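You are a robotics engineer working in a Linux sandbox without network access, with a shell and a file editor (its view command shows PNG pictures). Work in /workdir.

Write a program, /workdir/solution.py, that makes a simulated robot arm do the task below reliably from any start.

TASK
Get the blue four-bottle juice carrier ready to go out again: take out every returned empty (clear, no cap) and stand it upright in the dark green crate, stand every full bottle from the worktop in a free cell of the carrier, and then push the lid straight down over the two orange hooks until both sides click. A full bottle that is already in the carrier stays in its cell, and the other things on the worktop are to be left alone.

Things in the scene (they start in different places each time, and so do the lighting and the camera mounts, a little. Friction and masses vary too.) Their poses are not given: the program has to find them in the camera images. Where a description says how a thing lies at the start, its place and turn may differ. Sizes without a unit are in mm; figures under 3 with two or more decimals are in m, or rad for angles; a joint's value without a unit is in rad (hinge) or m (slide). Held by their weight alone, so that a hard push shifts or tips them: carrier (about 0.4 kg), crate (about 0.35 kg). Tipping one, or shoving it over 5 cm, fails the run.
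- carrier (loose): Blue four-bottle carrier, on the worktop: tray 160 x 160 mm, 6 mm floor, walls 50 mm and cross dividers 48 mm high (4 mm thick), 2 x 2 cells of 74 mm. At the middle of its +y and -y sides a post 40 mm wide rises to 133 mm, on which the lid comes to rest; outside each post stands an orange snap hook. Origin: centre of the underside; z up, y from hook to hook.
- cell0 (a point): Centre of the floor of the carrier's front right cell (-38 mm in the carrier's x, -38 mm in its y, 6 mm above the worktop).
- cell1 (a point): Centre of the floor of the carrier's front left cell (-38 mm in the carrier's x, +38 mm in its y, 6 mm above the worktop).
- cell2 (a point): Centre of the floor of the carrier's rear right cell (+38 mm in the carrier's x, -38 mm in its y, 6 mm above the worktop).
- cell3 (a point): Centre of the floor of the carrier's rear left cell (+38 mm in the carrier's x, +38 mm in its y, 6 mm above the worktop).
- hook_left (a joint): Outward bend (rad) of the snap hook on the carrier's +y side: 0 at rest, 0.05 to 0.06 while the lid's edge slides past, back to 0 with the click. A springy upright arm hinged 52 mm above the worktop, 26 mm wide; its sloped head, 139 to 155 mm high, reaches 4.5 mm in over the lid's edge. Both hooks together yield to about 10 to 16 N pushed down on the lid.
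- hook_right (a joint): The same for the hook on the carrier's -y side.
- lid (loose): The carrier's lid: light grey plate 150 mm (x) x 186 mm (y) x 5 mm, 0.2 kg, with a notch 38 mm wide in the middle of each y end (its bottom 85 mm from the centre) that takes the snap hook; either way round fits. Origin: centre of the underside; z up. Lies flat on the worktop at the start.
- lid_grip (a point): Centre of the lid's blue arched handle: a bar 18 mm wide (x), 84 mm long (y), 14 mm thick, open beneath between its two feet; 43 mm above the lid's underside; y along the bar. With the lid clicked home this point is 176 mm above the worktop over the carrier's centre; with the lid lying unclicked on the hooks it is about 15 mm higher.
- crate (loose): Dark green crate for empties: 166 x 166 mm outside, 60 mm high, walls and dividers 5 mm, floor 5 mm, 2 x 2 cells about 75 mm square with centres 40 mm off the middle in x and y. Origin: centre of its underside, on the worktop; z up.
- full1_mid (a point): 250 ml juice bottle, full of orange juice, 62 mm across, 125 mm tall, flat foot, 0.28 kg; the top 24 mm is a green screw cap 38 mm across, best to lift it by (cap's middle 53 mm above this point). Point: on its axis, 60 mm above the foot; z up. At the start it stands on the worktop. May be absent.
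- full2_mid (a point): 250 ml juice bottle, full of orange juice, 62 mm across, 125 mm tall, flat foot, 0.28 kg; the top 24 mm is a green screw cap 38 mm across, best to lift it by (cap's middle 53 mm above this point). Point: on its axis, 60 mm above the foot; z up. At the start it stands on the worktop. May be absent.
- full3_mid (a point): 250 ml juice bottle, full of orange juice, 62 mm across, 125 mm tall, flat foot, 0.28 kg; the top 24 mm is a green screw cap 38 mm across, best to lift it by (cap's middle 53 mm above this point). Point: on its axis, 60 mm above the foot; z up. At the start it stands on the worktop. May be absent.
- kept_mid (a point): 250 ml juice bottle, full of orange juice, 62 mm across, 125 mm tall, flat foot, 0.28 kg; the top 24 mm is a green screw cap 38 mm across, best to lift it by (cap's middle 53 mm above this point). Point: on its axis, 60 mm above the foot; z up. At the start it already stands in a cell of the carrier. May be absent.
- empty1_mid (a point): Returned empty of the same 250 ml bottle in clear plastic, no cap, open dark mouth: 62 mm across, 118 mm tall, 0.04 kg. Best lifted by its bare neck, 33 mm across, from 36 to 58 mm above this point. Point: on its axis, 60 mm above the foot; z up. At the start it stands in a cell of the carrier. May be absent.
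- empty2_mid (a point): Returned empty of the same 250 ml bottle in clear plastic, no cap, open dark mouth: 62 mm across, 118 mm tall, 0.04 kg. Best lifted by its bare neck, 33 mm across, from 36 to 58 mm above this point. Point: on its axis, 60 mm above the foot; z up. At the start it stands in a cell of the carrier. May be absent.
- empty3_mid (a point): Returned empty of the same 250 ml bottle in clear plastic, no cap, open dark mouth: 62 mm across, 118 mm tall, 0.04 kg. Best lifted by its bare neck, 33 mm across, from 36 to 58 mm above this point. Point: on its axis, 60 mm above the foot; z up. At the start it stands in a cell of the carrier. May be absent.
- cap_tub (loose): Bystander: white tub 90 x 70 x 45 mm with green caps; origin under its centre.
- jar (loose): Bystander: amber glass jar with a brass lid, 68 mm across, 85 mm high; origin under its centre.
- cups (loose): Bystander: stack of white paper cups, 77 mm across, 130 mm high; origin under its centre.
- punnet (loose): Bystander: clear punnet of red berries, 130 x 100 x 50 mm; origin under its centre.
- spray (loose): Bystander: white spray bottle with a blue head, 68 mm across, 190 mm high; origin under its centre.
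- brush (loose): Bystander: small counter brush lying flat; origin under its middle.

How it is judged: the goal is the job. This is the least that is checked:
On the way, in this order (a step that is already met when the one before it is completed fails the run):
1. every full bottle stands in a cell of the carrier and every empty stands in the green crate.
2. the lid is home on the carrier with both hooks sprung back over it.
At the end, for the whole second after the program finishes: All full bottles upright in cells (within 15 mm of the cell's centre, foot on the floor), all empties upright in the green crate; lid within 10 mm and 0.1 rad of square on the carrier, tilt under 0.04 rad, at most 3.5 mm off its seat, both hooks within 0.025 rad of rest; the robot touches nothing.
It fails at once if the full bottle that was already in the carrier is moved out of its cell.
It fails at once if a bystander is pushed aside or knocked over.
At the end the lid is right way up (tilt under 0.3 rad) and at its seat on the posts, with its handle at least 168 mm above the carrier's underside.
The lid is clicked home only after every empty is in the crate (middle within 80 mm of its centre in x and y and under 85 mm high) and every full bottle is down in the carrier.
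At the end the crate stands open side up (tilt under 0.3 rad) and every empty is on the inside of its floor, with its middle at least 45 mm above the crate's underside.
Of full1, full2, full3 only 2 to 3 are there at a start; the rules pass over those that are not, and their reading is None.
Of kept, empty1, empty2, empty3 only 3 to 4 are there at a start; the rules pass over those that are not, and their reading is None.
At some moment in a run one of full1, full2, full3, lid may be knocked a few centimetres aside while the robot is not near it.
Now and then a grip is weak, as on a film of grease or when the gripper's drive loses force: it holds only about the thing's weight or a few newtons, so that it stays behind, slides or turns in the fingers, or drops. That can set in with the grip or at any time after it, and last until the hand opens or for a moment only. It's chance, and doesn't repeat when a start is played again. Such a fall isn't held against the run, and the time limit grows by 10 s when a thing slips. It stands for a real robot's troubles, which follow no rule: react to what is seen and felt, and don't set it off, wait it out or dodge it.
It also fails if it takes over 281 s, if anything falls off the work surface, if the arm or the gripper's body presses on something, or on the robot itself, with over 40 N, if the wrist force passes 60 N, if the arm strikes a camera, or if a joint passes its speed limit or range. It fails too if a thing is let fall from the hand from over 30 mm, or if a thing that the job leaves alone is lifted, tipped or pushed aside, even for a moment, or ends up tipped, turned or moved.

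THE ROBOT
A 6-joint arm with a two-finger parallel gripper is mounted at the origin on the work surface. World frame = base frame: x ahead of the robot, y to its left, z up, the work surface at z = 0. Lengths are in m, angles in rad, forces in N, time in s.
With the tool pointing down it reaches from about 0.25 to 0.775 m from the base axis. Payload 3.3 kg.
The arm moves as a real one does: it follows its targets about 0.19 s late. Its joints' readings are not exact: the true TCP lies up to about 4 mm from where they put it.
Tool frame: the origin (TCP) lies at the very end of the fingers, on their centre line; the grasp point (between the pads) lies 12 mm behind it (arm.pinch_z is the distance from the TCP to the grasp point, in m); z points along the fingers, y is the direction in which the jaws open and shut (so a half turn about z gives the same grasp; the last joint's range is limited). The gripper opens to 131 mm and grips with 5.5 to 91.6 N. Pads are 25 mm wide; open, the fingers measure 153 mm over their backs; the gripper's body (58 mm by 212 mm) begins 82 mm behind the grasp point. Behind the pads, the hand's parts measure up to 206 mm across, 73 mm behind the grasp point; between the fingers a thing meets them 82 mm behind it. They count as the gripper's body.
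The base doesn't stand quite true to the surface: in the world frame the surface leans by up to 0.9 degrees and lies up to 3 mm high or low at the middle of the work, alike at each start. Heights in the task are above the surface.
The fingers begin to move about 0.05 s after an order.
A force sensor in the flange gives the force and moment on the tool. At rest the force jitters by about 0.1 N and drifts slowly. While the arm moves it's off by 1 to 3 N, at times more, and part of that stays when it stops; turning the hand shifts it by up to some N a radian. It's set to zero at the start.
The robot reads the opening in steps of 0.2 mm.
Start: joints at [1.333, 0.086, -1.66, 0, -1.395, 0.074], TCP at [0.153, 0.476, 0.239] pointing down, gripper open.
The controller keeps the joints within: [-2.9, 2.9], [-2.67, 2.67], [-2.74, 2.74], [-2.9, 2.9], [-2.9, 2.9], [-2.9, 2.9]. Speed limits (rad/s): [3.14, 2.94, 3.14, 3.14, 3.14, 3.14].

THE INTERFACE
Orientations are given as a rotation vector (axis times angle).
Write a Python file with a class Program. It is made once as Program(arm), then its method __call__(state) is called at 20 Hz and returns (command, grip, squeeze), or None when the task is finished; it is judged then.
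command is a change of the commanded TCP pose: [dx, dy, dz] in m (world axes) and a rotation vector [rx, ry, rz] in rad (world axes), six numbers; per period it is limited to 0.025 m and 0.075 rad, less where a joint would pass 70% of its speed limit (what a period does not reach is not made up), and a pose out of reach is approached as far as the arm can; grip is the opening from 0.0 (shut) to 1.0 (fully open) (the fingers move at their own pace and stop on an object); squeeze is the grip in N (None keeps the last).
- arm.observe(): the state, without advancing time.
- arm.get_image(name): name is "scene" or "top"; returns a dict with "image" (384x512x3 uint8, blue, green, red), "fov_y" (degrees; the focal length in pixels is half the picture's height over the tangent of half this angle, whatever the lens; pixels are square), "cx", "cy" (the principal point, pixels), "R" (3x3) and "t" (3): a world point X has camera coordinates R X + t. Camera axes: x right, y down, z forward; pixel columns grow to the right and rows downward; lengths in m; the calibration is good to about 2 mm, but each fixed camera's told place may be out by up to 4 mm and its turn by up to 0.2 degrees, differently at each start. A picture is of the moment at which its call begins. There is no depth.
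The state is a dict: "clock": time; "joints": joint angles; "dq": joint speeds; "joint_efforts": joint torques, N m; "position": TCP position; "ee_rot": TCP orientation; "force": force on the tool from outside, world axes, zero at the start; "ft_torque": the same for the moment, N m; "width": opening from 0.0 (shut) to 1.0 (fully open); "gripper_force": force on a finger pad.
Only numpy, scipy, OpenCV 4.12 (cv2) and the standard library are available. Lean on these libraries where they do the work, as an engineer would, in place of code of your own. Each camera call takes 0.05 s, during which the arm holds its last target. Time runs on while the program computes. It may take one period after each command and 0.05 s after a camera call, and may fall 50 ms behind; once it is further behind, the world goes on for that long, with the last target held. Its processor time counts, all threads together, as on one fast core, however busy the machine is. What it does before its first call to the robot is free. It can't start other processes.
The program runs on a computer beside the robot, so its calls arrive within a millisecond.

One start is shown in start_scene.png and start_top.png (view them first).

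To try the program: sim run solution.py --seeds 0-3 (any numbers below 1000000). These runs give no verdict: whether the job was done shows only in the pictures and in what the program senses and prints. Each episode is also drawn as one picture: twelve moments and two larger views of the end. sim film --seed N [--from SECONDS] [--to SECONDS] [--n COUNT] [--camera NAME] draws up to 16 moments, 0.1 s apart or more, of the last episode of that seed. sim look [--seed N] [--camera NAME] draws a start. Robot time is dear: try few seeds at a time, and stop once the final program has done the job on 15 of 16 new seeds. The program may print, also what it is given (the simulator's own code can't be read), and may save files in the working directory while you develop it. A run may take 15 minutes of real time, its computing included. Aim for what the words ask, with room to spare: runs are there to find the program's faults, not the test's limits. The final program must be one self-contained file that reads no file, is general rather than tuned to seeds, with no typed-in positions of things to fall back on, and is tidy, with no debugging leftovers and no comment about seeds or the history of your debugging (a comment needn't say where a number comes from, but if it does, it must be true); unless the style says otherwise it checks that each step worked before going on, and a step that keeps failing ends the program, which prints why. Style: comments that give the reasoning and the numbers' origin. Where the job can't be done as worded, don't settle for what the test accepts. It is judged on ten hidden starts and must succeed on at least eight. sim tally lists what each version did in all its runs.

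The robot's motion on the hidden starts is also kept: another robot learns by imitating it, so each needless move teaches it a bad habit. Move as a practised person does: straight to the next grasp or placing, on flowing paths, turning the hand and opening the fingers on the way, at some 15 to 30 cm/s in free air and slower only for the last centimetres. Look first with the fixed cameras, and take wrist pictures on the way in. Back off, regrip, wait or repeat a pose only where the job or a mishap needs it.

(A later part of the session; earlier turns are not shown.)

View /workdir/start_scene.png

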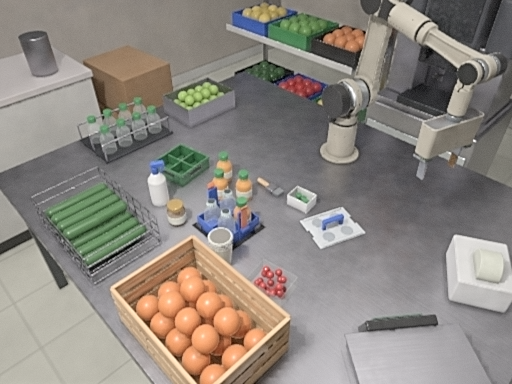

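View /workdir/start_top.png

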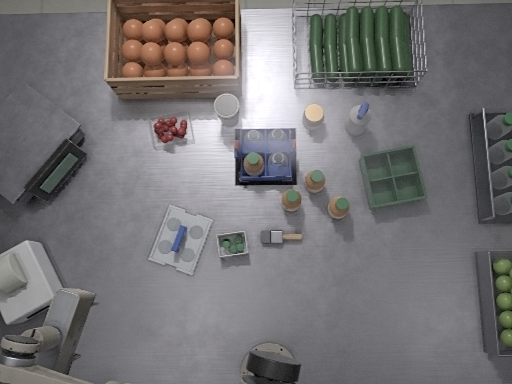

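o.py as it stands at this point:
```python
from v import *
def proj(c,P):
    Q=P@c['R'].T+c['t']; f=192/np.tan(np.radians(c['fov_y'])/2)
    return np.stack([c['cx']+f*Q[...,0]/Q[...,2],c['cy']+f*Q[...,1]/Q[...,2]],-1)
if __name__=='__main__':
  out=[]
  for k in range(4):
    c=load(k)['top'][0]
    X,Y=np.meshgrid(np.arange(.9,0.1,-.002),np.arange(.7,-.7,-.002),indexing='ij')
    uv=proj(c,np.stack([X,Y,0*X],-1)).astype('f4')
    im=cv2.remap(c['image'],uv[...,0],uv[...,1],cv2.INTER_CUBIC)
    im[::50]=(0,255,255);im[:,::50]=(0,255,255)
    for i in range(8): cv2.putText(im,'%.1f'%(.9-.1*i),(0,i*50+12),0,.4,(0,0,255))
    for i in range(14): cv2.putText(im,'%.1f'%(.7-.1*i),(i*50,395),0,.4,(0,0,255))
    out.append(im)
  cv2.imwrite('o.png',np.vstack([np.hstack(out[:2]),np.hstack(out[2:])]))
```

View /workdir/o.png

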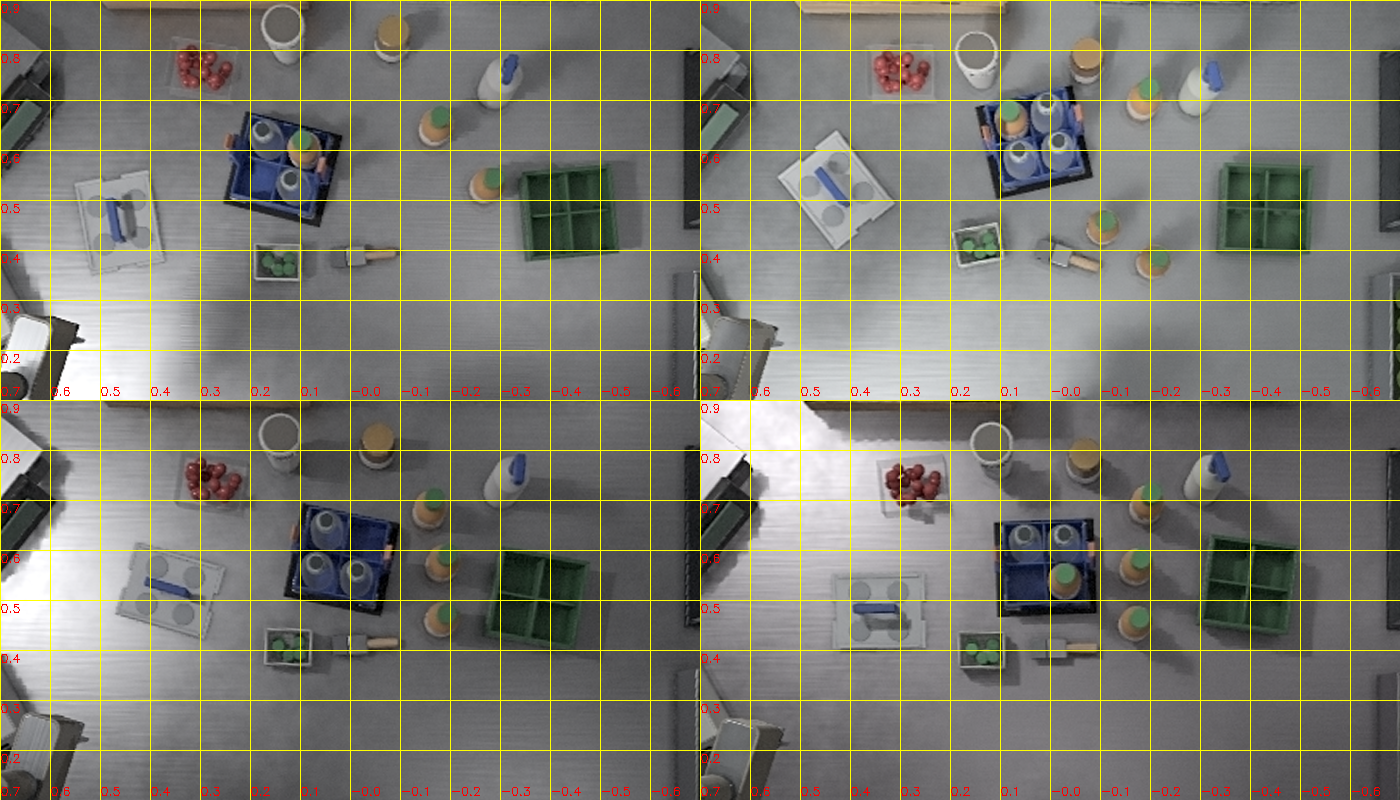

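```bash
cd /workdir; mkdir -p exp; cat > ex1.tpl <<'E'
import numpy as np, pickle
from scipy.spatial.transform import Rotation as Ro
SEED=@S
PTS={0:[(.3,.3),(.66,.38),(.55,-.08),(.64,-.43),(.28,-.3)],1:[(.3,.3),(.55,.24),(.55,-.2),(.65,-.42),(.28,-.3)],3:[(.3,.3),(.62,.25),(.3,0),(.66,-.43),(.28,-.3)]}[SEED]
def Rphi(p): 
    y=np.array([np.cos(p),np.sin(p),0]); z=np.array([0,0,-1.]); return Ro.from_matrix(np.c_[np.cross(y,z),y,z])
class Program:
    def __init__(s, arm):
        s.arm=arm; s.g=None; s.log=[]; s.pics=[]
    def snap(s,tag):
        for n in ('top','scene'):
            st=s.arm.observe(); s.pics.append((tag,n,st,s.arm.get_image(n)))
    def step(s,p,phi):
        R=Rphi(phi); d=np.r_[p-s.p,(R*s.R.inv()).as_rotvec()]; s.p=p.copy(); s.R=R; s.phi=phi
        return d,s.grip,20
    def move(s,p,phi,v=.25,pic=False):
        p=np.array(p);p0=s.p.copy();f0=s.phi
        n=int(max(np.linalg.norm(p-p0)/v*1.5,abs(phi-f0)*1.5/1.1,.3)/.05)+1
        for i in range(1,n+1):
            u=i/n;u=u*u*(3-2*u)
            if pic and i==n*2//3: s.snap('move')
            yield s.step(p0+(p-p0)*u,f0+(phi-f0)*u)
    def wait(s,n):
        for i in range(n): yield s.step(s.p,s.phi)
    def run(s):
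        s.p=s.st['position'].copy(); s.R=Ro.from_rotvec(s.st['ee_rot']); y=s.R.apply([0,1,0]); s.phi=np.arctan2(y[1],y[0]); s.grip=1
        s.snap('start'); s.grip=.45
        for p,phi in [((.45,.35,.24),-.5),((.58,.1,.22),0),((.55,.05,.22),-1.57),((.55,0,.22),-2.3),((.5,-.15,.22),-.8),((.45,-.4,.22),-1.2)]:
            yield from s.move(p,phi,pic=True); yield from s.wait(10); s.snap('still')
        s.grip=0
        for p in PTS[::-1]:
            yield from s.move((*p,.24),0); yield from s.move((*p,.02),0); yield from s.wait(8)
            s.snap('low'); f0=s.st['force'].copy()
            while s.st['force'][2]-f0[2]<6 and s.p[2]>-.02: yield s.step(s.p-[0,0,.0005],0)
            print(p,s.st['position'].round(4),s.p.round(4),(s.st['force']-f0).round(1))
            yield from s.move((*p,.24),0)
    def __call__(s, st):
        s.st=st
        if s.g is None: s.g=s.run()
        r=next(s.g,None); s.log.append((st,s.p.copy(),s.phi,s.grip))
        if r is None: pickle.dump((s.log,s.pics),open('/workdir/exp/e%d.pkl'%SEED,'wb'))
        return r
E
for s in 0 1 3; do sed s/@S/$s/ ex1.tpl > ex1.py; time sim run ex1.py --seeds $s; done; ls pics
```

```text
seed 0: ran (55.25 s)
  peaks (forces smoothed over 0.04 s; joint_speed as a share of its limit): {'wrist_N': 30.75, 'joint_speed': 0.41}
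  printed:
    (0.28, -0.3) [ 0.2801 -0.2998 -0.0016] [ 0.28  -0.3   -0.004] [-1.3  3.6 23.8]
    (0.64, -0.43) [ 0.6402 -0.4297 -0.002 ] [ 0.64   -0.43   -0.0045] [-1.   2.6 10.9]
    (0.55, -0.08) [ 0.5501 -0.0797 -0.0008] [ 0.55   -0.08   -0.0035] [-3.6  1.8 19. ]
    (0.66, 0.38) [0.66   0.3804 0.0018] [ 6.6e-01  3.8e-01 -5.0e-04] [-1.7  0.2  6.9]
    (0.3, 0.3) [0.3001 0.3002 0.0013] [ 0.3    0.3   -0.001] [-2.2 -1.7 11.8]
seed 0 drawn, picture: /workdir/pics/film_17_0.png
1 run
seed 1: ran (53.75 s)
  peaks (forces smoothed over 0.04 s; joint_speed as a share of its limit): {'wrist_N': 30.74, 'joint_speed': 0.41}
  printed:
    (0.28, -0.3) [ 0.2801 -0.2998 -0.0016] [ 0.28  -0.3   -0.004] [-1.5  2.9 23.9]
    (0.65, -0.42) [ 0.6502 -0.4197 -0.0019] [ 0.65   -0.42   -0.0045] [-1.4  1.8 11. ]
    (0.55, -0.2) [ 0.5501 -0.1997 -0.0013] [ 0.55   -0.2    -0.0035] [-1.5  1.1  8.7]
    (0.55, 0.24) [0.55   0.2404 0.0009] [ 0.55    0.24   -0.0015] [-2.7 -0.5 10.1]
    (0.3, 0.3) [0.3001 0.3002 0.0013] [ 0.3    0.3   -0.001] [-1.3 -0.4 10.9]
seed 1 drawn, picture: /workdir/pics/film_18_1.png
1 run
seed 3: ran (55.95 s)
  peaks (forces smoothed over 0.04 s; joint_speed as a share of its limit): {'wrist_N': 46.58, 'joint_speed': 0.41}
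  printed:
    (0.28, -0.3) [ 0.2801 -0.2998 -0.0016] [ 0.28  -0.3   -0.004] [-1.1  3.6 23.3]
    (0.66, -0.43) [ 0.6602 -0.4297 -0.002 ] [ 0.66   -0.43   -0.0045] [-1.   1.3 11.4]
    (0.3, 0) [ 3.001e-01  2.000e-04 -7.000e-04] [ 0.3    0.    -0.003] [-3.5  1.8 22.3]
    (0.62, 0.25) [0.6201 0.2502 0.0009] [ 0.62    0.25   -0.0015] [-2.8  0.4 11.6]
    (0.3, 0.3) [0.3001 0.3002 0.0013] [ 0.3    0.3   -0.001] [-1.3 -1.2 10.9]
seed 3 drawn, picture: /workdir/pics/film_19_3.png
1 run
film_17_0.png
film_18_1.png
film_19_3.png

real	0m48.924s
user	0m0.024s
sys	0m0.012s

real	0m52.445s
user	0m0.030s
sys	0m0.011s

real	1m4.612s
user	0m0.021s
sys	0m0.012s
```

```bash
cd /workdir; cat > a1.py <<'E'
import pickle,numpy as np,cv2
np.set_printoptions(precision=4,suppress=True,linewidth=170)
log,pics=pickle.load(open('exp/e3.pkl','rb'))
for st,p,phi,g in log[:50]: print('%.2f'%st['clock'],st['position'],p,st['force'].round(1),round(st['width'],3))
F=np.array([l[0]['force'] for l in log])
for i in range(1,len(F)):
    if F[i,2]>10 and F[i-1,2]<=10:
        print()
        for st,p,phi,g in log[i-5:i+9]: print('%.2f'%st['clock'],st['position'],p,st['force'].round(1),st['ft_torque'].round(2))
for t,n,st,c in pics[::2]: print(t,st['position'],st['joints'],st['force'].round(1))
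from o import proj
for n in ('top','scene'):
    out=[]
    for t,m,st,c in pics:
        if m==n and t!='low':
            u,v=proj(c,st['position']+[0,0,.12]).astype(int); im=cv2.copyMakeBorder(c['image'],99,99,99,99,0)
            out.append(cv2.resize(im[v+99-65:v+99+65,u+99-65:u+99+65],None,fx=3,fy=3,interpolation=cv2.INTER_CUBIC))
    cv2.imwrite('g_%s.png'%n,np.vstack([np.hstack(out[1+i*4:5+i*4]) for i in range(3)]))
E
python3 a1.py
```

View /workdir/g_top.png

View /workdir/g_scene.png

```text
0.00 [0.1533 0.4757 0.2381] [0.1539 0.4754 0.2381] [0. 0. 0.] 1.0
0.15 [0.1533 0.4757 0.2381] [0.1555 0.4747 0.2381] [ 0.  -0.  -0.1] 1.0
0.20 [0.1533 0.4757 0.2381] [0.1583 0.4736 0.2381] [ 0.  -0.1  0. ] 0.962
0.25 [0.1533 0.4757 0.2381] [0.162  0.472  0.2381] [-0.1  0.  -0.1] 0.89
0.30 [0.1536 0.4756 0.2381] [0.1667 0.47   0.2382] [-0.8  0.4 -0.6] 0.807
0.35 [0.155  0.4751 0.2381] [0.1722 0.4677 0.2382] [-0.6 -0.3 -1. ] 0.719
0.40 [0.1574 0.4743 0.2381] [0.1785 0.465  0.2382] [-1.   0.1 -0.8] 0.632
0.45 [0.1608 0.4732 0.2382] [0.1856 0.462  0.2383] [-1.6 -0.1 -1.2] 0.543
0.50 [0.1652 0.4717 0.2386] [0.1934 0.4587 0.2383] [-1.7 -1.9 -0.3] 0.482
0.55 [0.1705 0.4698 0.2392] [0.2018 0.4551 0.2384] [-0.4  0.4  0.4] 0.461
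0.60 [0.1766 0.4674 0.2395] [0.2108 0.4513 0.2384] [-1.3  0.9 -0.3] 0.454
0.65 [0.1833 0.4644 0.2395] [0.2203 0.4473 0.2385] [-0.4  0.1 -0.2] 0.451
0.70 [0.1907 0.461  0.2395] [0.2302 0.4431 0.2386] [-0.1  0.4 -0.4] 0.45
0.75 [0.1987 0.4576 0.2394] [0.2405 0.4387 0.2386] [-0.6  0.6 -0.6] 0.45
0.80 [0.2072 0.4538 0.2394] [0.2512 0.4342 0.2387] [-0.8  0.6 -2.1] 0.45
0.85 [0.2161 0.4496 0.2394] [0.2621 0.4296 0.2388] [-0.7  2.4 -2. ] 0.45
0.90 [0.2254 0.445  0.2394] [0.2733 0.4249 0.2389] [-0.1  1.6 -2. ] 0.45
0.95 [0.2351 0.4402 0.2395] [0.2846 0.4201 0.2389] [-0.3 -0.  -1.3] 0.45
1.00 [0.2453 0.4357 0.2398] [0.2959 0.4153 0.239 ] [-0.9  0.1 -1.4] 0.45
1.05 [0.256  0.4314 0.2401] [0.3073 0.4104 0.2391] [-0.7  0.5 -2.7] 0.45
1.10 [0.2669 0.427  0.2404] [0.3187 0.4056 0.2391] [ 0.2  0.2 -1.3] 0.45
1.15 [0.2781 0.4226 0.2405] [0.33   0.4008 0.2392] [-0.9 -0.1 -1.2] 0.45
1.20 [0.2894 0.418  0.2406] [0.3412 0.3961 0.2393] [-1.  -0.7 -1.7] 0.45
1.25 [0.3008 0.4135 0.2407] [0.3521 0.3915 0.2394] [-1.2 -0.8 -0.3] 0.45
1.30 [0.3122 0.409  0.2407] [0.3627 0.387  0.2394] [-0.1 -0.6 -0.9] 0.45
1.35 [0.3235 0.4043 0.2408] [0.3731 0.3826 0.2395] [-0.6 -1.4  1.1] 0.45
1.50 [0.352  0.392  0.2408] [0.383  0.3784 0.2396] [-0.1 -0.9 -1.5] 0.45
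1.55 [0.3576 0.3893 0.2407] [0.3925 0.3744 0.2396] [-0.3 -1.6 -1.3] 0.45
1.60 [0.3635 0.3865 0.2407] [0.4015 0.3706 0.2397] [-1.6 -1.5  0.6] 0.45
1.65 [0.3706 0.3836 0.2408] [0.4099 0.367  0.2397] [-2.1  0.1 -0.5] 0.45
1.70 [0.3788 0.3805 0.2409] [0.4177 0.3637 0.2398] [-0.1 -0.2  0.8] 0.45
1.75 [0.3874 0.3771 0.241 ] [0.4248 0.3607 0.2398] [ 0.5 -1.2  0.5] 0.45
1.80 [0.396  0.3736 0.2409] [0.4311 0.358  0.2399] [ 0.3 -1.4 -1. ] 0.45
1.85 [0.4043 0.37   0.2409] [0.4366 0.3557 0.2399] [ 0.2 -2.1 -0.4] 0.45
1.90 [0.4121 0.3666 0.2408] [0.4413 0.3537 0.2399] [ 0.  -1.5 -2.2] 0.45
1.95 [0.4194 0.3635 0.2408] [0.445  0.3521 0.24  ] [ 0.9 -2.9 -0.6] 0.45
2.00 [0.4261 0.3606 0.2407] [0.4477 0.351  0.24  ] [-0.2 -0.5  0.1] 0.45
2.05 [0.432  0.3581 0.2406] [0.4494 0.3502 0.24  ] [-0.9 -0.8 -1.2] 0.45
2.10 [0.4371 0.3559 0.2405] [0.45 0.35 0.24] [-1.1 -1.1 -0.8] 0.45
2.15 [0.4412 0.3541 0.2404] [0.45 0.35 0.24] [-0.3 -0.9 -0. ] 0.45
2.20 [0.4444 0.3527 0.2403] [0.45 0.35 0.24] [-0.1  0.1 -1.3] 0.45
2.25 [0.4466 0.3518 0.2402] [0.45 0.35 0.24] [ 0.2 -0.  -0.6] 0.45
2.30 [0.4479 0.3511 0.2402] [0.45 0.35 0.24] [ 0.2 -0.8 -0.6] 0.45
2.35 [0.4487 0.3508 0.2403] [0.45 0.35 0.24] [-0.1 -0.3 -0.8] 0.45
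2.40 [0.4491 0.3506 0.2404] [0.45 0.35 0.24] [-0.5 -1.  -0.4] 0.45
2.45 [0.4494 0.3505 0.2405] [0.45 0.35 0.24] [-0.2 -0.9 -1.2] 0.45
2.50 [0.4495 0.3505 0.2406] [0.45 0.35 0.24] [-0.2 -1.1 -1.4] 0.45
2.55 [0.4496 0.3504 0.2406] [0.45 0.35 0.24] [-0.3 -0.9 -1. ] 0.45
2.60 [0.4497 0.3504 0.2406] [0.45 0.35 0.24] [-0.3 -0.7 -1.3] 0.45
2.65 [0.4498 0.3504 0.2406] [0.4503 0.3494 0.2399] [-0.3 -0.5 -1.3] 0.45

20.35 [ 0.2801 -0.2998  0.0007] [ 0.28  -0.3   -0.002] [-1.8  0.3 -0.7] [-0.    0.03  0.01]
20.40 [ 0.2801 -0.2998  0.0002] [ 0.28   -0.3    -0.0025] [-1.3  0.2 -0.8] [0.02 0.01 0.  ]
20.45 [ 0.2801 -0.2998 -0.0003] [ 0.28  -0.3   -0.003] [-1.2 -0.  -1. ] [0.01 0.02 0.01]
20.50 [ 0.2801 -0.2998 -0.0008] [ 0.28   -0.3    -0.0035] [-0.8  0.2 -0.9] [0.01 0.01 0.01]
20.55 [ 0.2801 -0.2998 -0.0013] [ 0.28  -0.3   -0.004] [-0.4 -0.2 -0.5] [-0.01 -0.    0.  ]
20.60 [ 0.2801 -0.2998 -0.0016] [ 0.28   -0.3    -0.0032] [-2.   3.4 22.9] [0.86 0.38 0.01]
20.65 [ 0.2801 -0.2998 -0.0016] [ 0.28   -0.3    -0.0009] [-2.2  4.2 29.8] [1.06 0.42 0.01]
20.70 [ 0.2801 -0.2998 -0.0016] [ 0.28   -0.3     0.0028] [-2.2  4.3 29.9] [1.07 0.43 0.  ]
20.75 [ 0.2801 -0.2998 -0.0016] [ 0.28   -0.3     0.0079] [-2.3  4.3 29.8] [ 1.06  0.43 -0.01]
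20.80 [ 0.2801 -0.2998 -0.0016] [ 0.28   -0.3     0.0141] [-2.2  4.2 28.3] [ 1.04  0.44 -0.  ]
20.85 [ 0.2801 -0.2998 -0.0013] [ 0.28   -0.3     0.0214] [-0.3 -0.4 -1.6] [-0.01  0.    0.01]
20.90 [ 0.2794 -0.2991  0.0001] [ 0.28   -0.3     0.0297] [ 0.5 -0.5 -1.1] [-0.05 -0.05  0.  ]
20.95 [ 0.2777 -0.2976  0.0031] [ 0.28   -0.3     0.0388] [ 0.1  0.2 -1.4] [0.02 0.03 0.01]
21.00 [ 0.2766 -0.2966  0.0081] [ 0.28   -0.3     0.0487] [-1.   1.2 -2.2] [0.04 0.05 0.01]

28.60 [ 0.6602 -0.4297  0.0002] [ 0.66   -0.43   -0.0025] [ 0.1 -0.  -0.9] [ 0.   -0.   -0.01]
28.65 [ 0.6602 -0.4297 -0.0003] [ 0.66  -0.43  -0.003] [-0.1 -0.1 -0.9] [-0.01 -0.02  0.01]
28.70 [ 0.6602 -0.4297 -0.0008] [ 0.66   -0.43   -0.0035] [-0.2  0.7 -0.8] [0.01 0.   0.01]
28.75 [ 0.6602 -0.4297 -0.0013] [ 0.66  -0.43  -0.004] [ 0.2  0.2 -0.7] [ 0.01  0.   -0.  ]
28.80 [ 0.6602 -0.4297 -0.0018] [ 0.66   -0.43   -0.0045] [-0.5  0.3 -0.2] [-0.01  0.   -0.02]
28.85 [ 0.6602 -0.4297 -0.002 ] [ 0.66   -0.43   -0.0037] [-1.7  1.8 10.6] [0.42 0.31 0.  ]
28.90 [ 0.6602 -0.4297 -0.002 ] [ 0.66   -0.43   -0.0014] [-1.6  2.   9.2] [0.4  0.33 0.01]
28.95 [ 0.6602 -0.4297 -0.002 ] [ 0.66   -0.43    0.0023] [-1.7  1.7  8.7] [0.39 0.35 0.02]
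29.00 [ 0.6602 -0.4297 -0.002 ] [ 0.66   -0.43    0.0074] [-1.7  1.9  8.3] [0.37 0.36 0.01]
29.05 [ 0.6602 -0.4297 -0.002 ] [ 0.66   -0.43    0.0136] [-1.8  1.9  8.2] [0.4  0.35 0.  ]
29.10 [ 0.6602 -0.4297 -0.002 ] [ 0.66   -0.43    0.0209] [-1.7  1.8  8.2] [0.39 0.36 0.01]
29.15 [ 0.6599 -0.4295 -0.0018] [ 0.66   -0.43    0.0292] [ 0.2  0.6 -2.3] [-0.01 -0.06  0.01]
29.20 [ 0.6584 -0.4286 -0.0001] [ 0.66   -0.43    0.0384] [-0.8 -0.6 -3.7] [ 0.  0. -0.]
29.25 [ 0.657  -0.4278  0.0041] [ 0.66   -0.43    0.0483] [-1.5  1.2 -2.1] [0.03 0.06 0.01]

37.65 [0.3001 0.0002 0.0017] [ 0.3    0.    -0.001] [ 0.6 -0.2 -0. ] [-0. -0. -0.]
37.70 [0.3001 0.0002 0.0012] [ 0.3     0.     -0.0015] [-0.1 -0.6 -0.8] [-0.01  0.02 -0.01]
37.75 [0.3001 0.0002 0.0007] [ 0.3    0.    -0.002] [-0.5 -0.3 -0.9] [-0.    0.02  0.01]
37.80 [0.3001 0.0002 0.0002] [ 0.3     0.     -0.0025] [-0.7 -0.  -0.1] [ 0.01 -0.    0.  ]
37.85 [ 0.3001  0.0002 -0.0003] [ 0.3    0.    -0.003] [-0.6 -0.6 -0.4] [-0.01  0.03  0.  ]
37.90 [ 0.3001  0.0002 -0.0007] [ 0.3     0.     -0.0022] [-4.6  1.4 22.3] [0.31 0.88 0.01]
37.95 [ 0.3001  0.0002 -0.0007] [0.3    0.     0.0001] [-6.1  3.4 45.7] [0.75 1.21 0.03]
38.00 [ 0.3001  0.0002 -0.0007] [0.3    0.     0.0038] [-6.2  3.3 46.3] [0.77 1.21 0.01]
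38.05 [ 0.3001  0.0002 -0.0007] [0.3    0.     0.0088] [-6.   3.2 46.4] [0.77 1.2  0.  ]
38.10 [ 0.3001  0.0002 -0.0007] [0.3   0.    0.015] [-7.1  2.2 33.6] [0.5  1.42 0.02]
38.15 [ 0.3     0.0002 -0.0002] [0.3    0.     0.0223] [ 0.1  0.1 -1.2] [ 0.   -0.05  0.01]
38.20 [0.2985 0.0001 0.0014] [0.3    0.     0.0305] [ 0.7 -0.5 -0.4] [-0.   -0.08 -0.  ]
38.25 [ 0.2962 -0.0002  0.0044] [0.3    0.     0.0396] [-1.2  0.2 -1.3] [-0.02  0.06  0.01]
38.30 [ 0.2952 -0.0003  0.0094] [0.3    0.     0.0495] [-0.   0.5 -1. ] [-0.01  0.04 -0.01]

45.60 [0.6201 0.2503 0.0032] [0.62   0.25   0.0005] [-1.1  0.1 -0.6] [-0.01  0.01  0.01]
45.65 [0.6201 0.2503 0.0027] [ 0.62  0.25 -0.  ] [-0.8  0.1 -0.5] [-0.01  0.02 -0.  ]
45.70 [0.6201 0.2502 0.0022] [ 0.62    0.25   -0.0005] [-0.5  0.2 -0.5] [0.01 0.01 0.  ]
45.75 [0.6201 0.2502 0.0017] [ 0.62   0.25  -0.001] [-0.9  0.3 -0.3] [ 0.01  0.01 -0.  ]
45.80 [0.6201 0.2502 0.0012] [ 0.62    0.25   -0.0015] [-0.1  0.2 -0.4] [ 0.   -0.01  0.02]
45.85 [0.6201 0.2502 0.0009] [ 0.62    0.25   -0.0007] [-3.2  0.2 11.3] [-0.    0.64  0.01]
45.90 [0.6201 0.2502 0.0009] [0.62   0.25   0.0018] [-4.1  0.8 12.5] [0.16 0.8  0.  ]
45.95 [0.6201 0.2502 0.0009] [0.62   0.25   0.0057] [-3.7  1.1 12.7] [0.16 0.82 0.  ]
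46.00 [0.6201 0.2502 0.0009] [0.62  0.25  0.011] [-3.7  0.8 12.7] [0.14 0.8  0.  ]
46.05 [0.6201 0.2502 0.0009] [0.62   0.25   0.0176] [-3.9  0.7 12.6] [0.14 0.8  0.01]
46.10 [0.6201 0.2502 0.001 ] [0.62   0.25   0.0252] [-2.2  1.1  3.5] [0.18 0.36 0.01]
46.15 [0.6196 0.25   0.0018] [0.62   0.25   0.0339] [-0.4  0.7 -1.5] [ 0.04 -0.04  0.02]
46.20 [0.6178 0.2492 0.0044] [0.62   0.25   0.0435] [ 0.1  0.4 -1.5] [ 0.    0.01 -0.  ]
46.25 [0.6164 0.2485 0.0093] [0.62   0.25   0.0538] [-1.8  0.3 -2. ] [-0.02  0.07  0.02]

52.95 [0.3001 0.3002 0.0037] [0.3   0.3   0.001] [-0.7 -0.1 -0.1] [ 0.   -0.01  0.01]
53.00 [0.3001 0.3002 0.0032] [0.3    0.3    0.0005] [-0.2 -0.4 -0.5] [-0.    0.01 -0.  ]
53.05 [0.3001 0.3002 0.0027] [ 0.3  0.3 -0. ] [-0.9  0.1 -0.3] [ 0.    0.01 -0.01]
53.10 [0.3001 0.3002 0.0022] [ 0.3     0.3    -0.0005] [-0.6  0.3 -0.2] [-0.    0.    0.01]
53.15 [0.3001 0.3002 0.0017] [ 0.3    0.3   -0.001] [-0.9 -0.5 -0.5] [-0.03  0.01  0.01]
53.20 [0.3001 0.3002 0.0013] [ 0.3     0.3    -0.0002] [-2.3 -1.3 10.1] [-0.21  0.44  0.01]
53.25 [0.3001 0.3002 0.0012] [0.3    0.3    0.0023] [-4.8 -2.3 28.5] [-0.42  1.06  0.02]
53.30 [0.3001 0.3002 0.0012] [0.3    0.3    0.0062] [-4.7 -2.4 27.9] [-0.44  1.04  0.01]
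53.35 [0.3001 0.3002 0.0012] [0.3    0.3    0.0115] [-4.7 -2.2 28.2] [-0.45  1.04  0.01]
53.40 [0.3001 0.3002 0.0012] [0.3   0.3   0.018] [-4.5 -2.4 25. ] [-0.44  0.96  0.01]
53.45 [0.3    0.3002 0.0016] [0.3    0.3    0.0257] [-0.1 -0.3 -1.4] [ 0.01 -0.01  0.01]
53.50 [0.2992 0.2993 0.0032] [0.3    0.3    0.0343] [ 0.3 -0.3 -2.3] [ 0.02 -0.04  0.  ]
53.55 [0.2978 0.2975 0.0064] [0.3    0.3    0.0439] [-0.4 -0.3 -2.4] [-0.04  0.04  0.01]
53.60 [0.297  0.2966 0.0119] [0.3    0.3    0.0542] [-0.  -1.4 -2.5] [-0.06  0.03  0.  ]
start [0.1533 0.4757 0.2381] [ 1.333   0.0865 -1.6608  0.0001 -1.3952  0.074 ] [0. 0. 0.]
move [0.3235 0.4043 0.2408] [ 0.9673  0.1235 -1.6147  0.0001 -1.396  -0.1832] [-0.6 -1.4  1.1]
still [0.4498 0.3504 0.2406] [ 0.7266  0.2617 -1.4546  0.0001 -1.4241 -0.3449] [-0.3 -0.5 -1.3]
move [0.5172 0.2205 0.2316] [ 0.4688  0.2482 -1.4904  0.0001 -1.4053 -0.8615] [ 0.6  1.9 -0.9]
still [0.5797 0.1003 0.2206] [ 0.2341  0.3175 -1.4285  0.0001 -1.396  -1.3373] [-1.   0.3 -1.2]
move [0.5651 0.0724 0.2196] [ 0.192   0.2704 -1.4891  0.0007 -1.3818 -0.4916] [ 0.1 -0.7 -0.3]
still [0.5503 0.0506 0.2204] [ 0.1582  0.2262 -1.5407  0.0007 -1.3737  0.1569] [ 0.5 -2.  -0.7]
move [0.5501 0.0312 0.2204] [ 0.1234  0.2224 -1.5453  0.0007 -1.3731  0.4084] [ 0.4 -1.7 -0.3]
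still [0.5501 0.0005 0.2204] [ 0.0683  0.2203 -1.5479 -0.0004 -1.3728  0.7968] [-1.  -2.7 -0.8]
move [ 0.5218 -0.0853  0.2206] [-0.0917  0.1662 -1.6105 -0.0006 -1.3639 -0.2151] [ 1.6 -2.4 -1.2]
still [ 0.5001 -0.1501  0.2206] [-0.2204  0.1499 -1.6289 -0.0006 -1.3621 -0.9911] [ 0.6 -0.6 -1. ]
move [ 0.4766 -0.2748  0.2209] [-0.4561  0.2148 -1.5532  0.0005 -1.3668 -1.0276] [-1.1 -1.7  0.5]
still [ 0.4503 -0.3993  0.2207] [-0.6645  0.3511 -1.3853  0.001  -1.4043 -1.0366] [-0.2 -1.4 -1.2]
low [ 0.2805 -0.3001  0.0215] [-0.7297  0.11   -2.1453  0.001  -0.8854 -2.3011] [-0.9 -0.2 -0.4]
low [ 0.6605 -0.4301  0.0218] [-0.5307  1.0026 -0.8244  0.001  -1.3137 -2.1013] [-0.6  0.5 -0.8]
low [0.3006 0.0001 0.0214] [ 0.1231 -0.1833 -2.4274  0.0006 -0.8957 -1.4478] [-1.1 -0.4 -0. ]
low [0.6204 0.2506 0.0216] [ 0.4385  0.6803 -1.3599  0.0015 -1.0997 -1.1325] [-0.4 -0.2 -0.3]
low [0.3005 0.3006 0.0215] [ 0.8724  0.1422 -2.1088  0.0002 -0.8881 -0.6986] [-1.  -0.1 -0.9]
```

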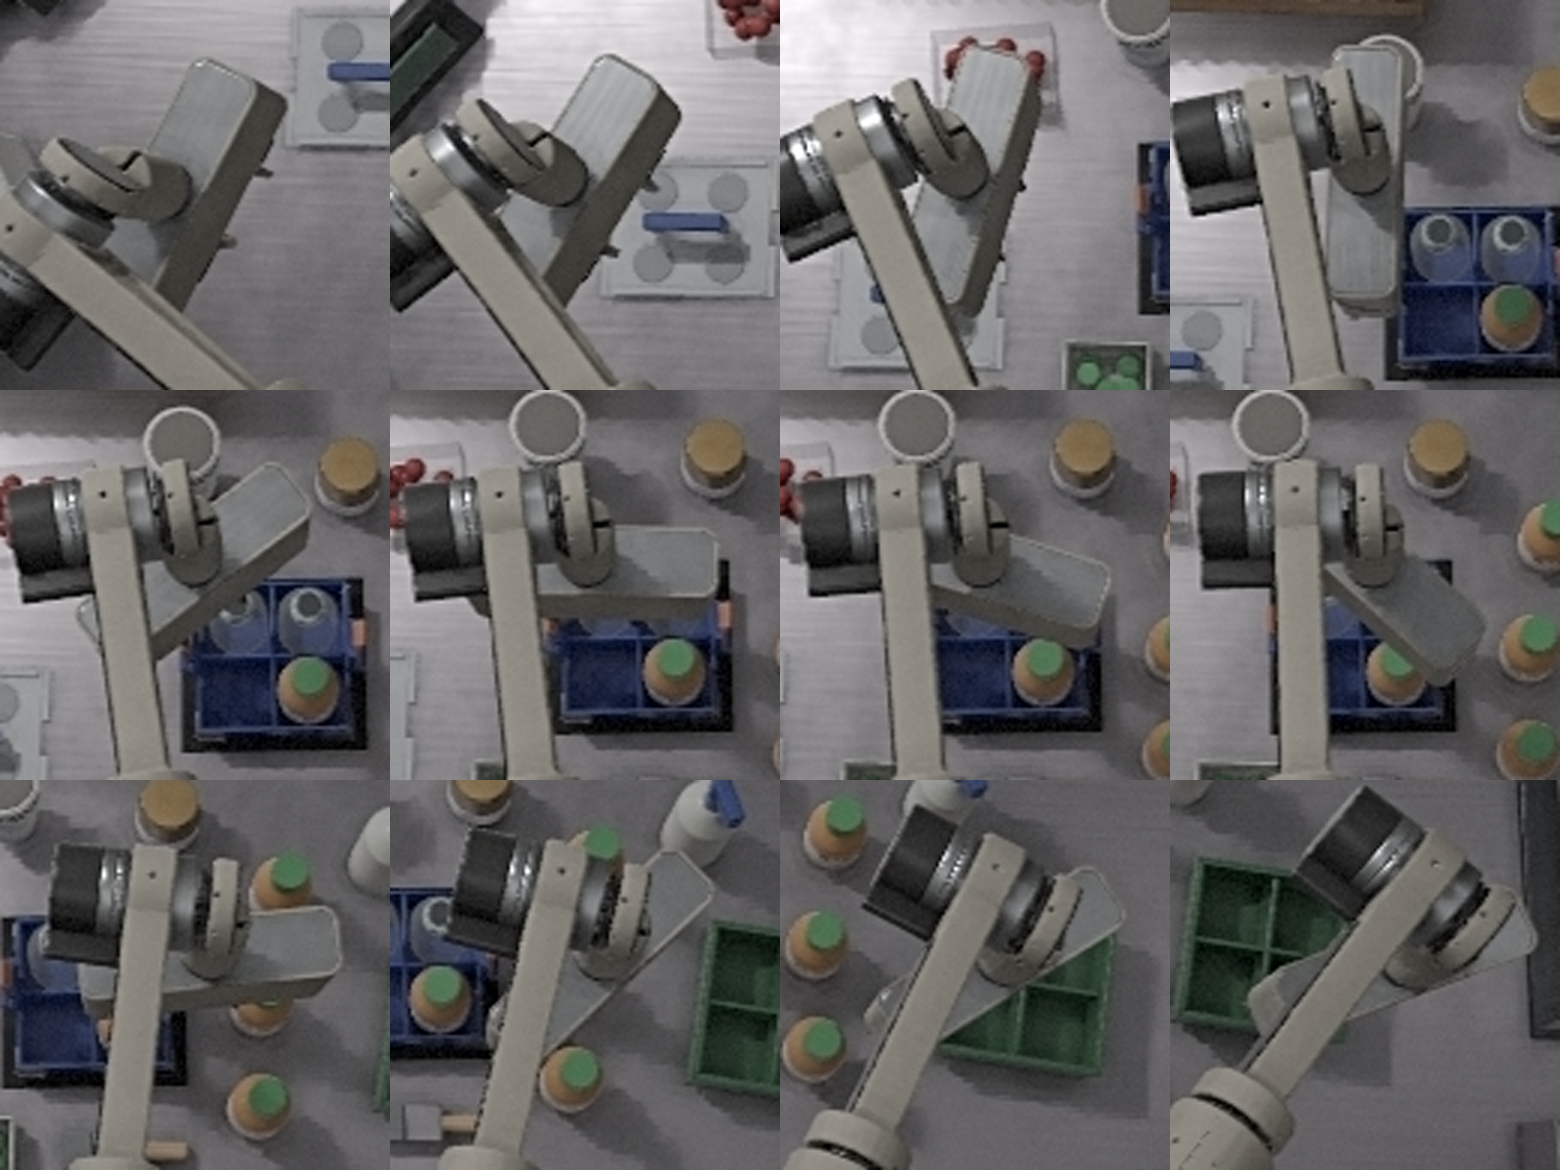

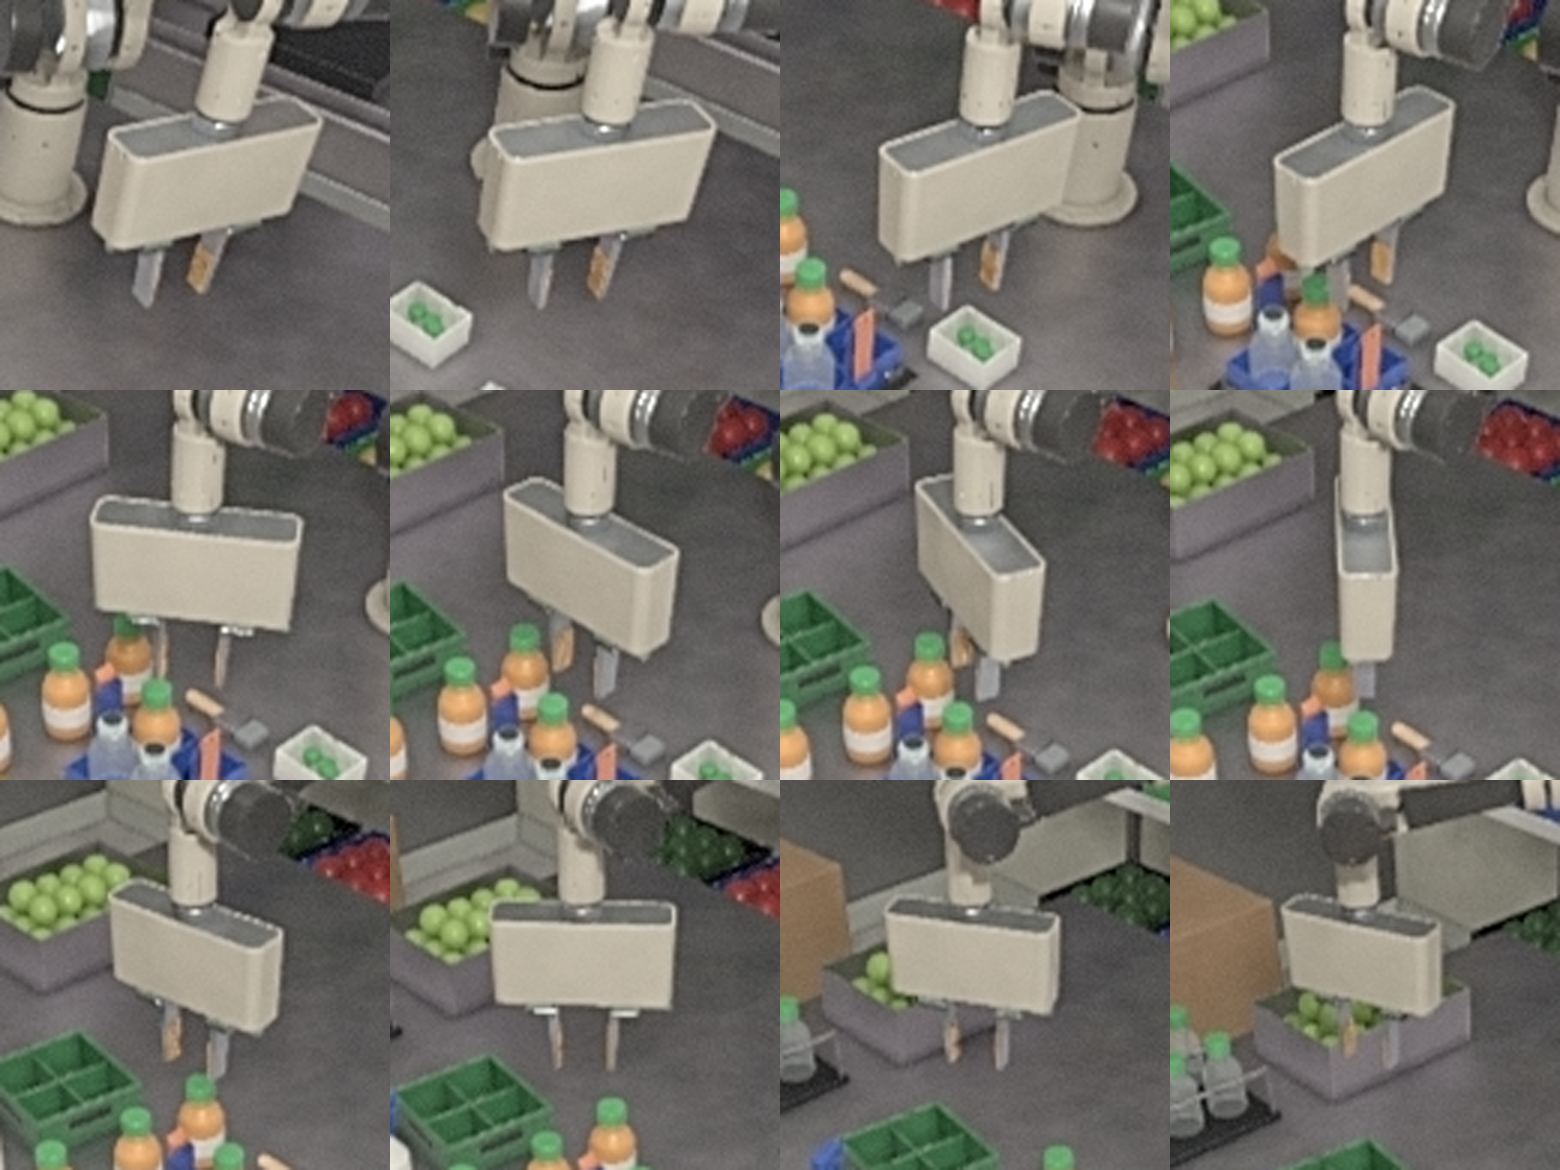

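```bash
cd /workdir; cat > a2.py <<'E'
import pickle,numpy as np,cv2
from scipy.spatial.transform import Rotation as Ro
from o import proj
log,pics=pickle.load(open('exp/e1.pkl','rb'))
def rr(a,b,r,z):
    P=[]
    for k,(sx,sy) in enumerate([(1,1),(-1,1),(-1,-1),(1,-1)]):
        t=np.linspace(0,np.pi/2,6)+k*np.pi/2
        P+=list(np.c_[sx*(a-r)+r*np.cos(t),sy*(b-r)+r*np.sin(t),0*t+z])
    return np.array(P)
out=[]
for n in ('top','scene'):
  row=[]
  for t,m,st,c in [p for p in pics if p[1]==n and p[0]=='still'][1:4]:
    R=Ro.from_rotvec(st['ee_rot'])
    u,v=proj(c,st['position']+[0,0,.15]).astype(int); im=c['image'][v-50:v+50,u-50:u+50]
    im=cv2.resize(im,None,fx=6,fy=6,interpolation=cv2.INTER_CUBIC)
    ch=im.astype('f4'); ch=np.clip(128+4*(ch[...,2]-ch[...,0]),0,255).astype('u1')
    for z in (-.0935,-.19):
        q=(proj(c,R.apply(rr(.029,.106,.012,z))+st['position'])-[u-50,v-50]+.5)*6-.5
        cv2.polylines(im,[q.round().astype('i4')],True,(0,0,255))
    row.append(np.vstack([im,cv2.cvtColor(ch,8)]) if n=='top' else im)
  out.append(np.hstack(row))
cv2.imwrite('g.png',np.vstack(out))
E
python3 a2.py
```

View /workdir/g.png

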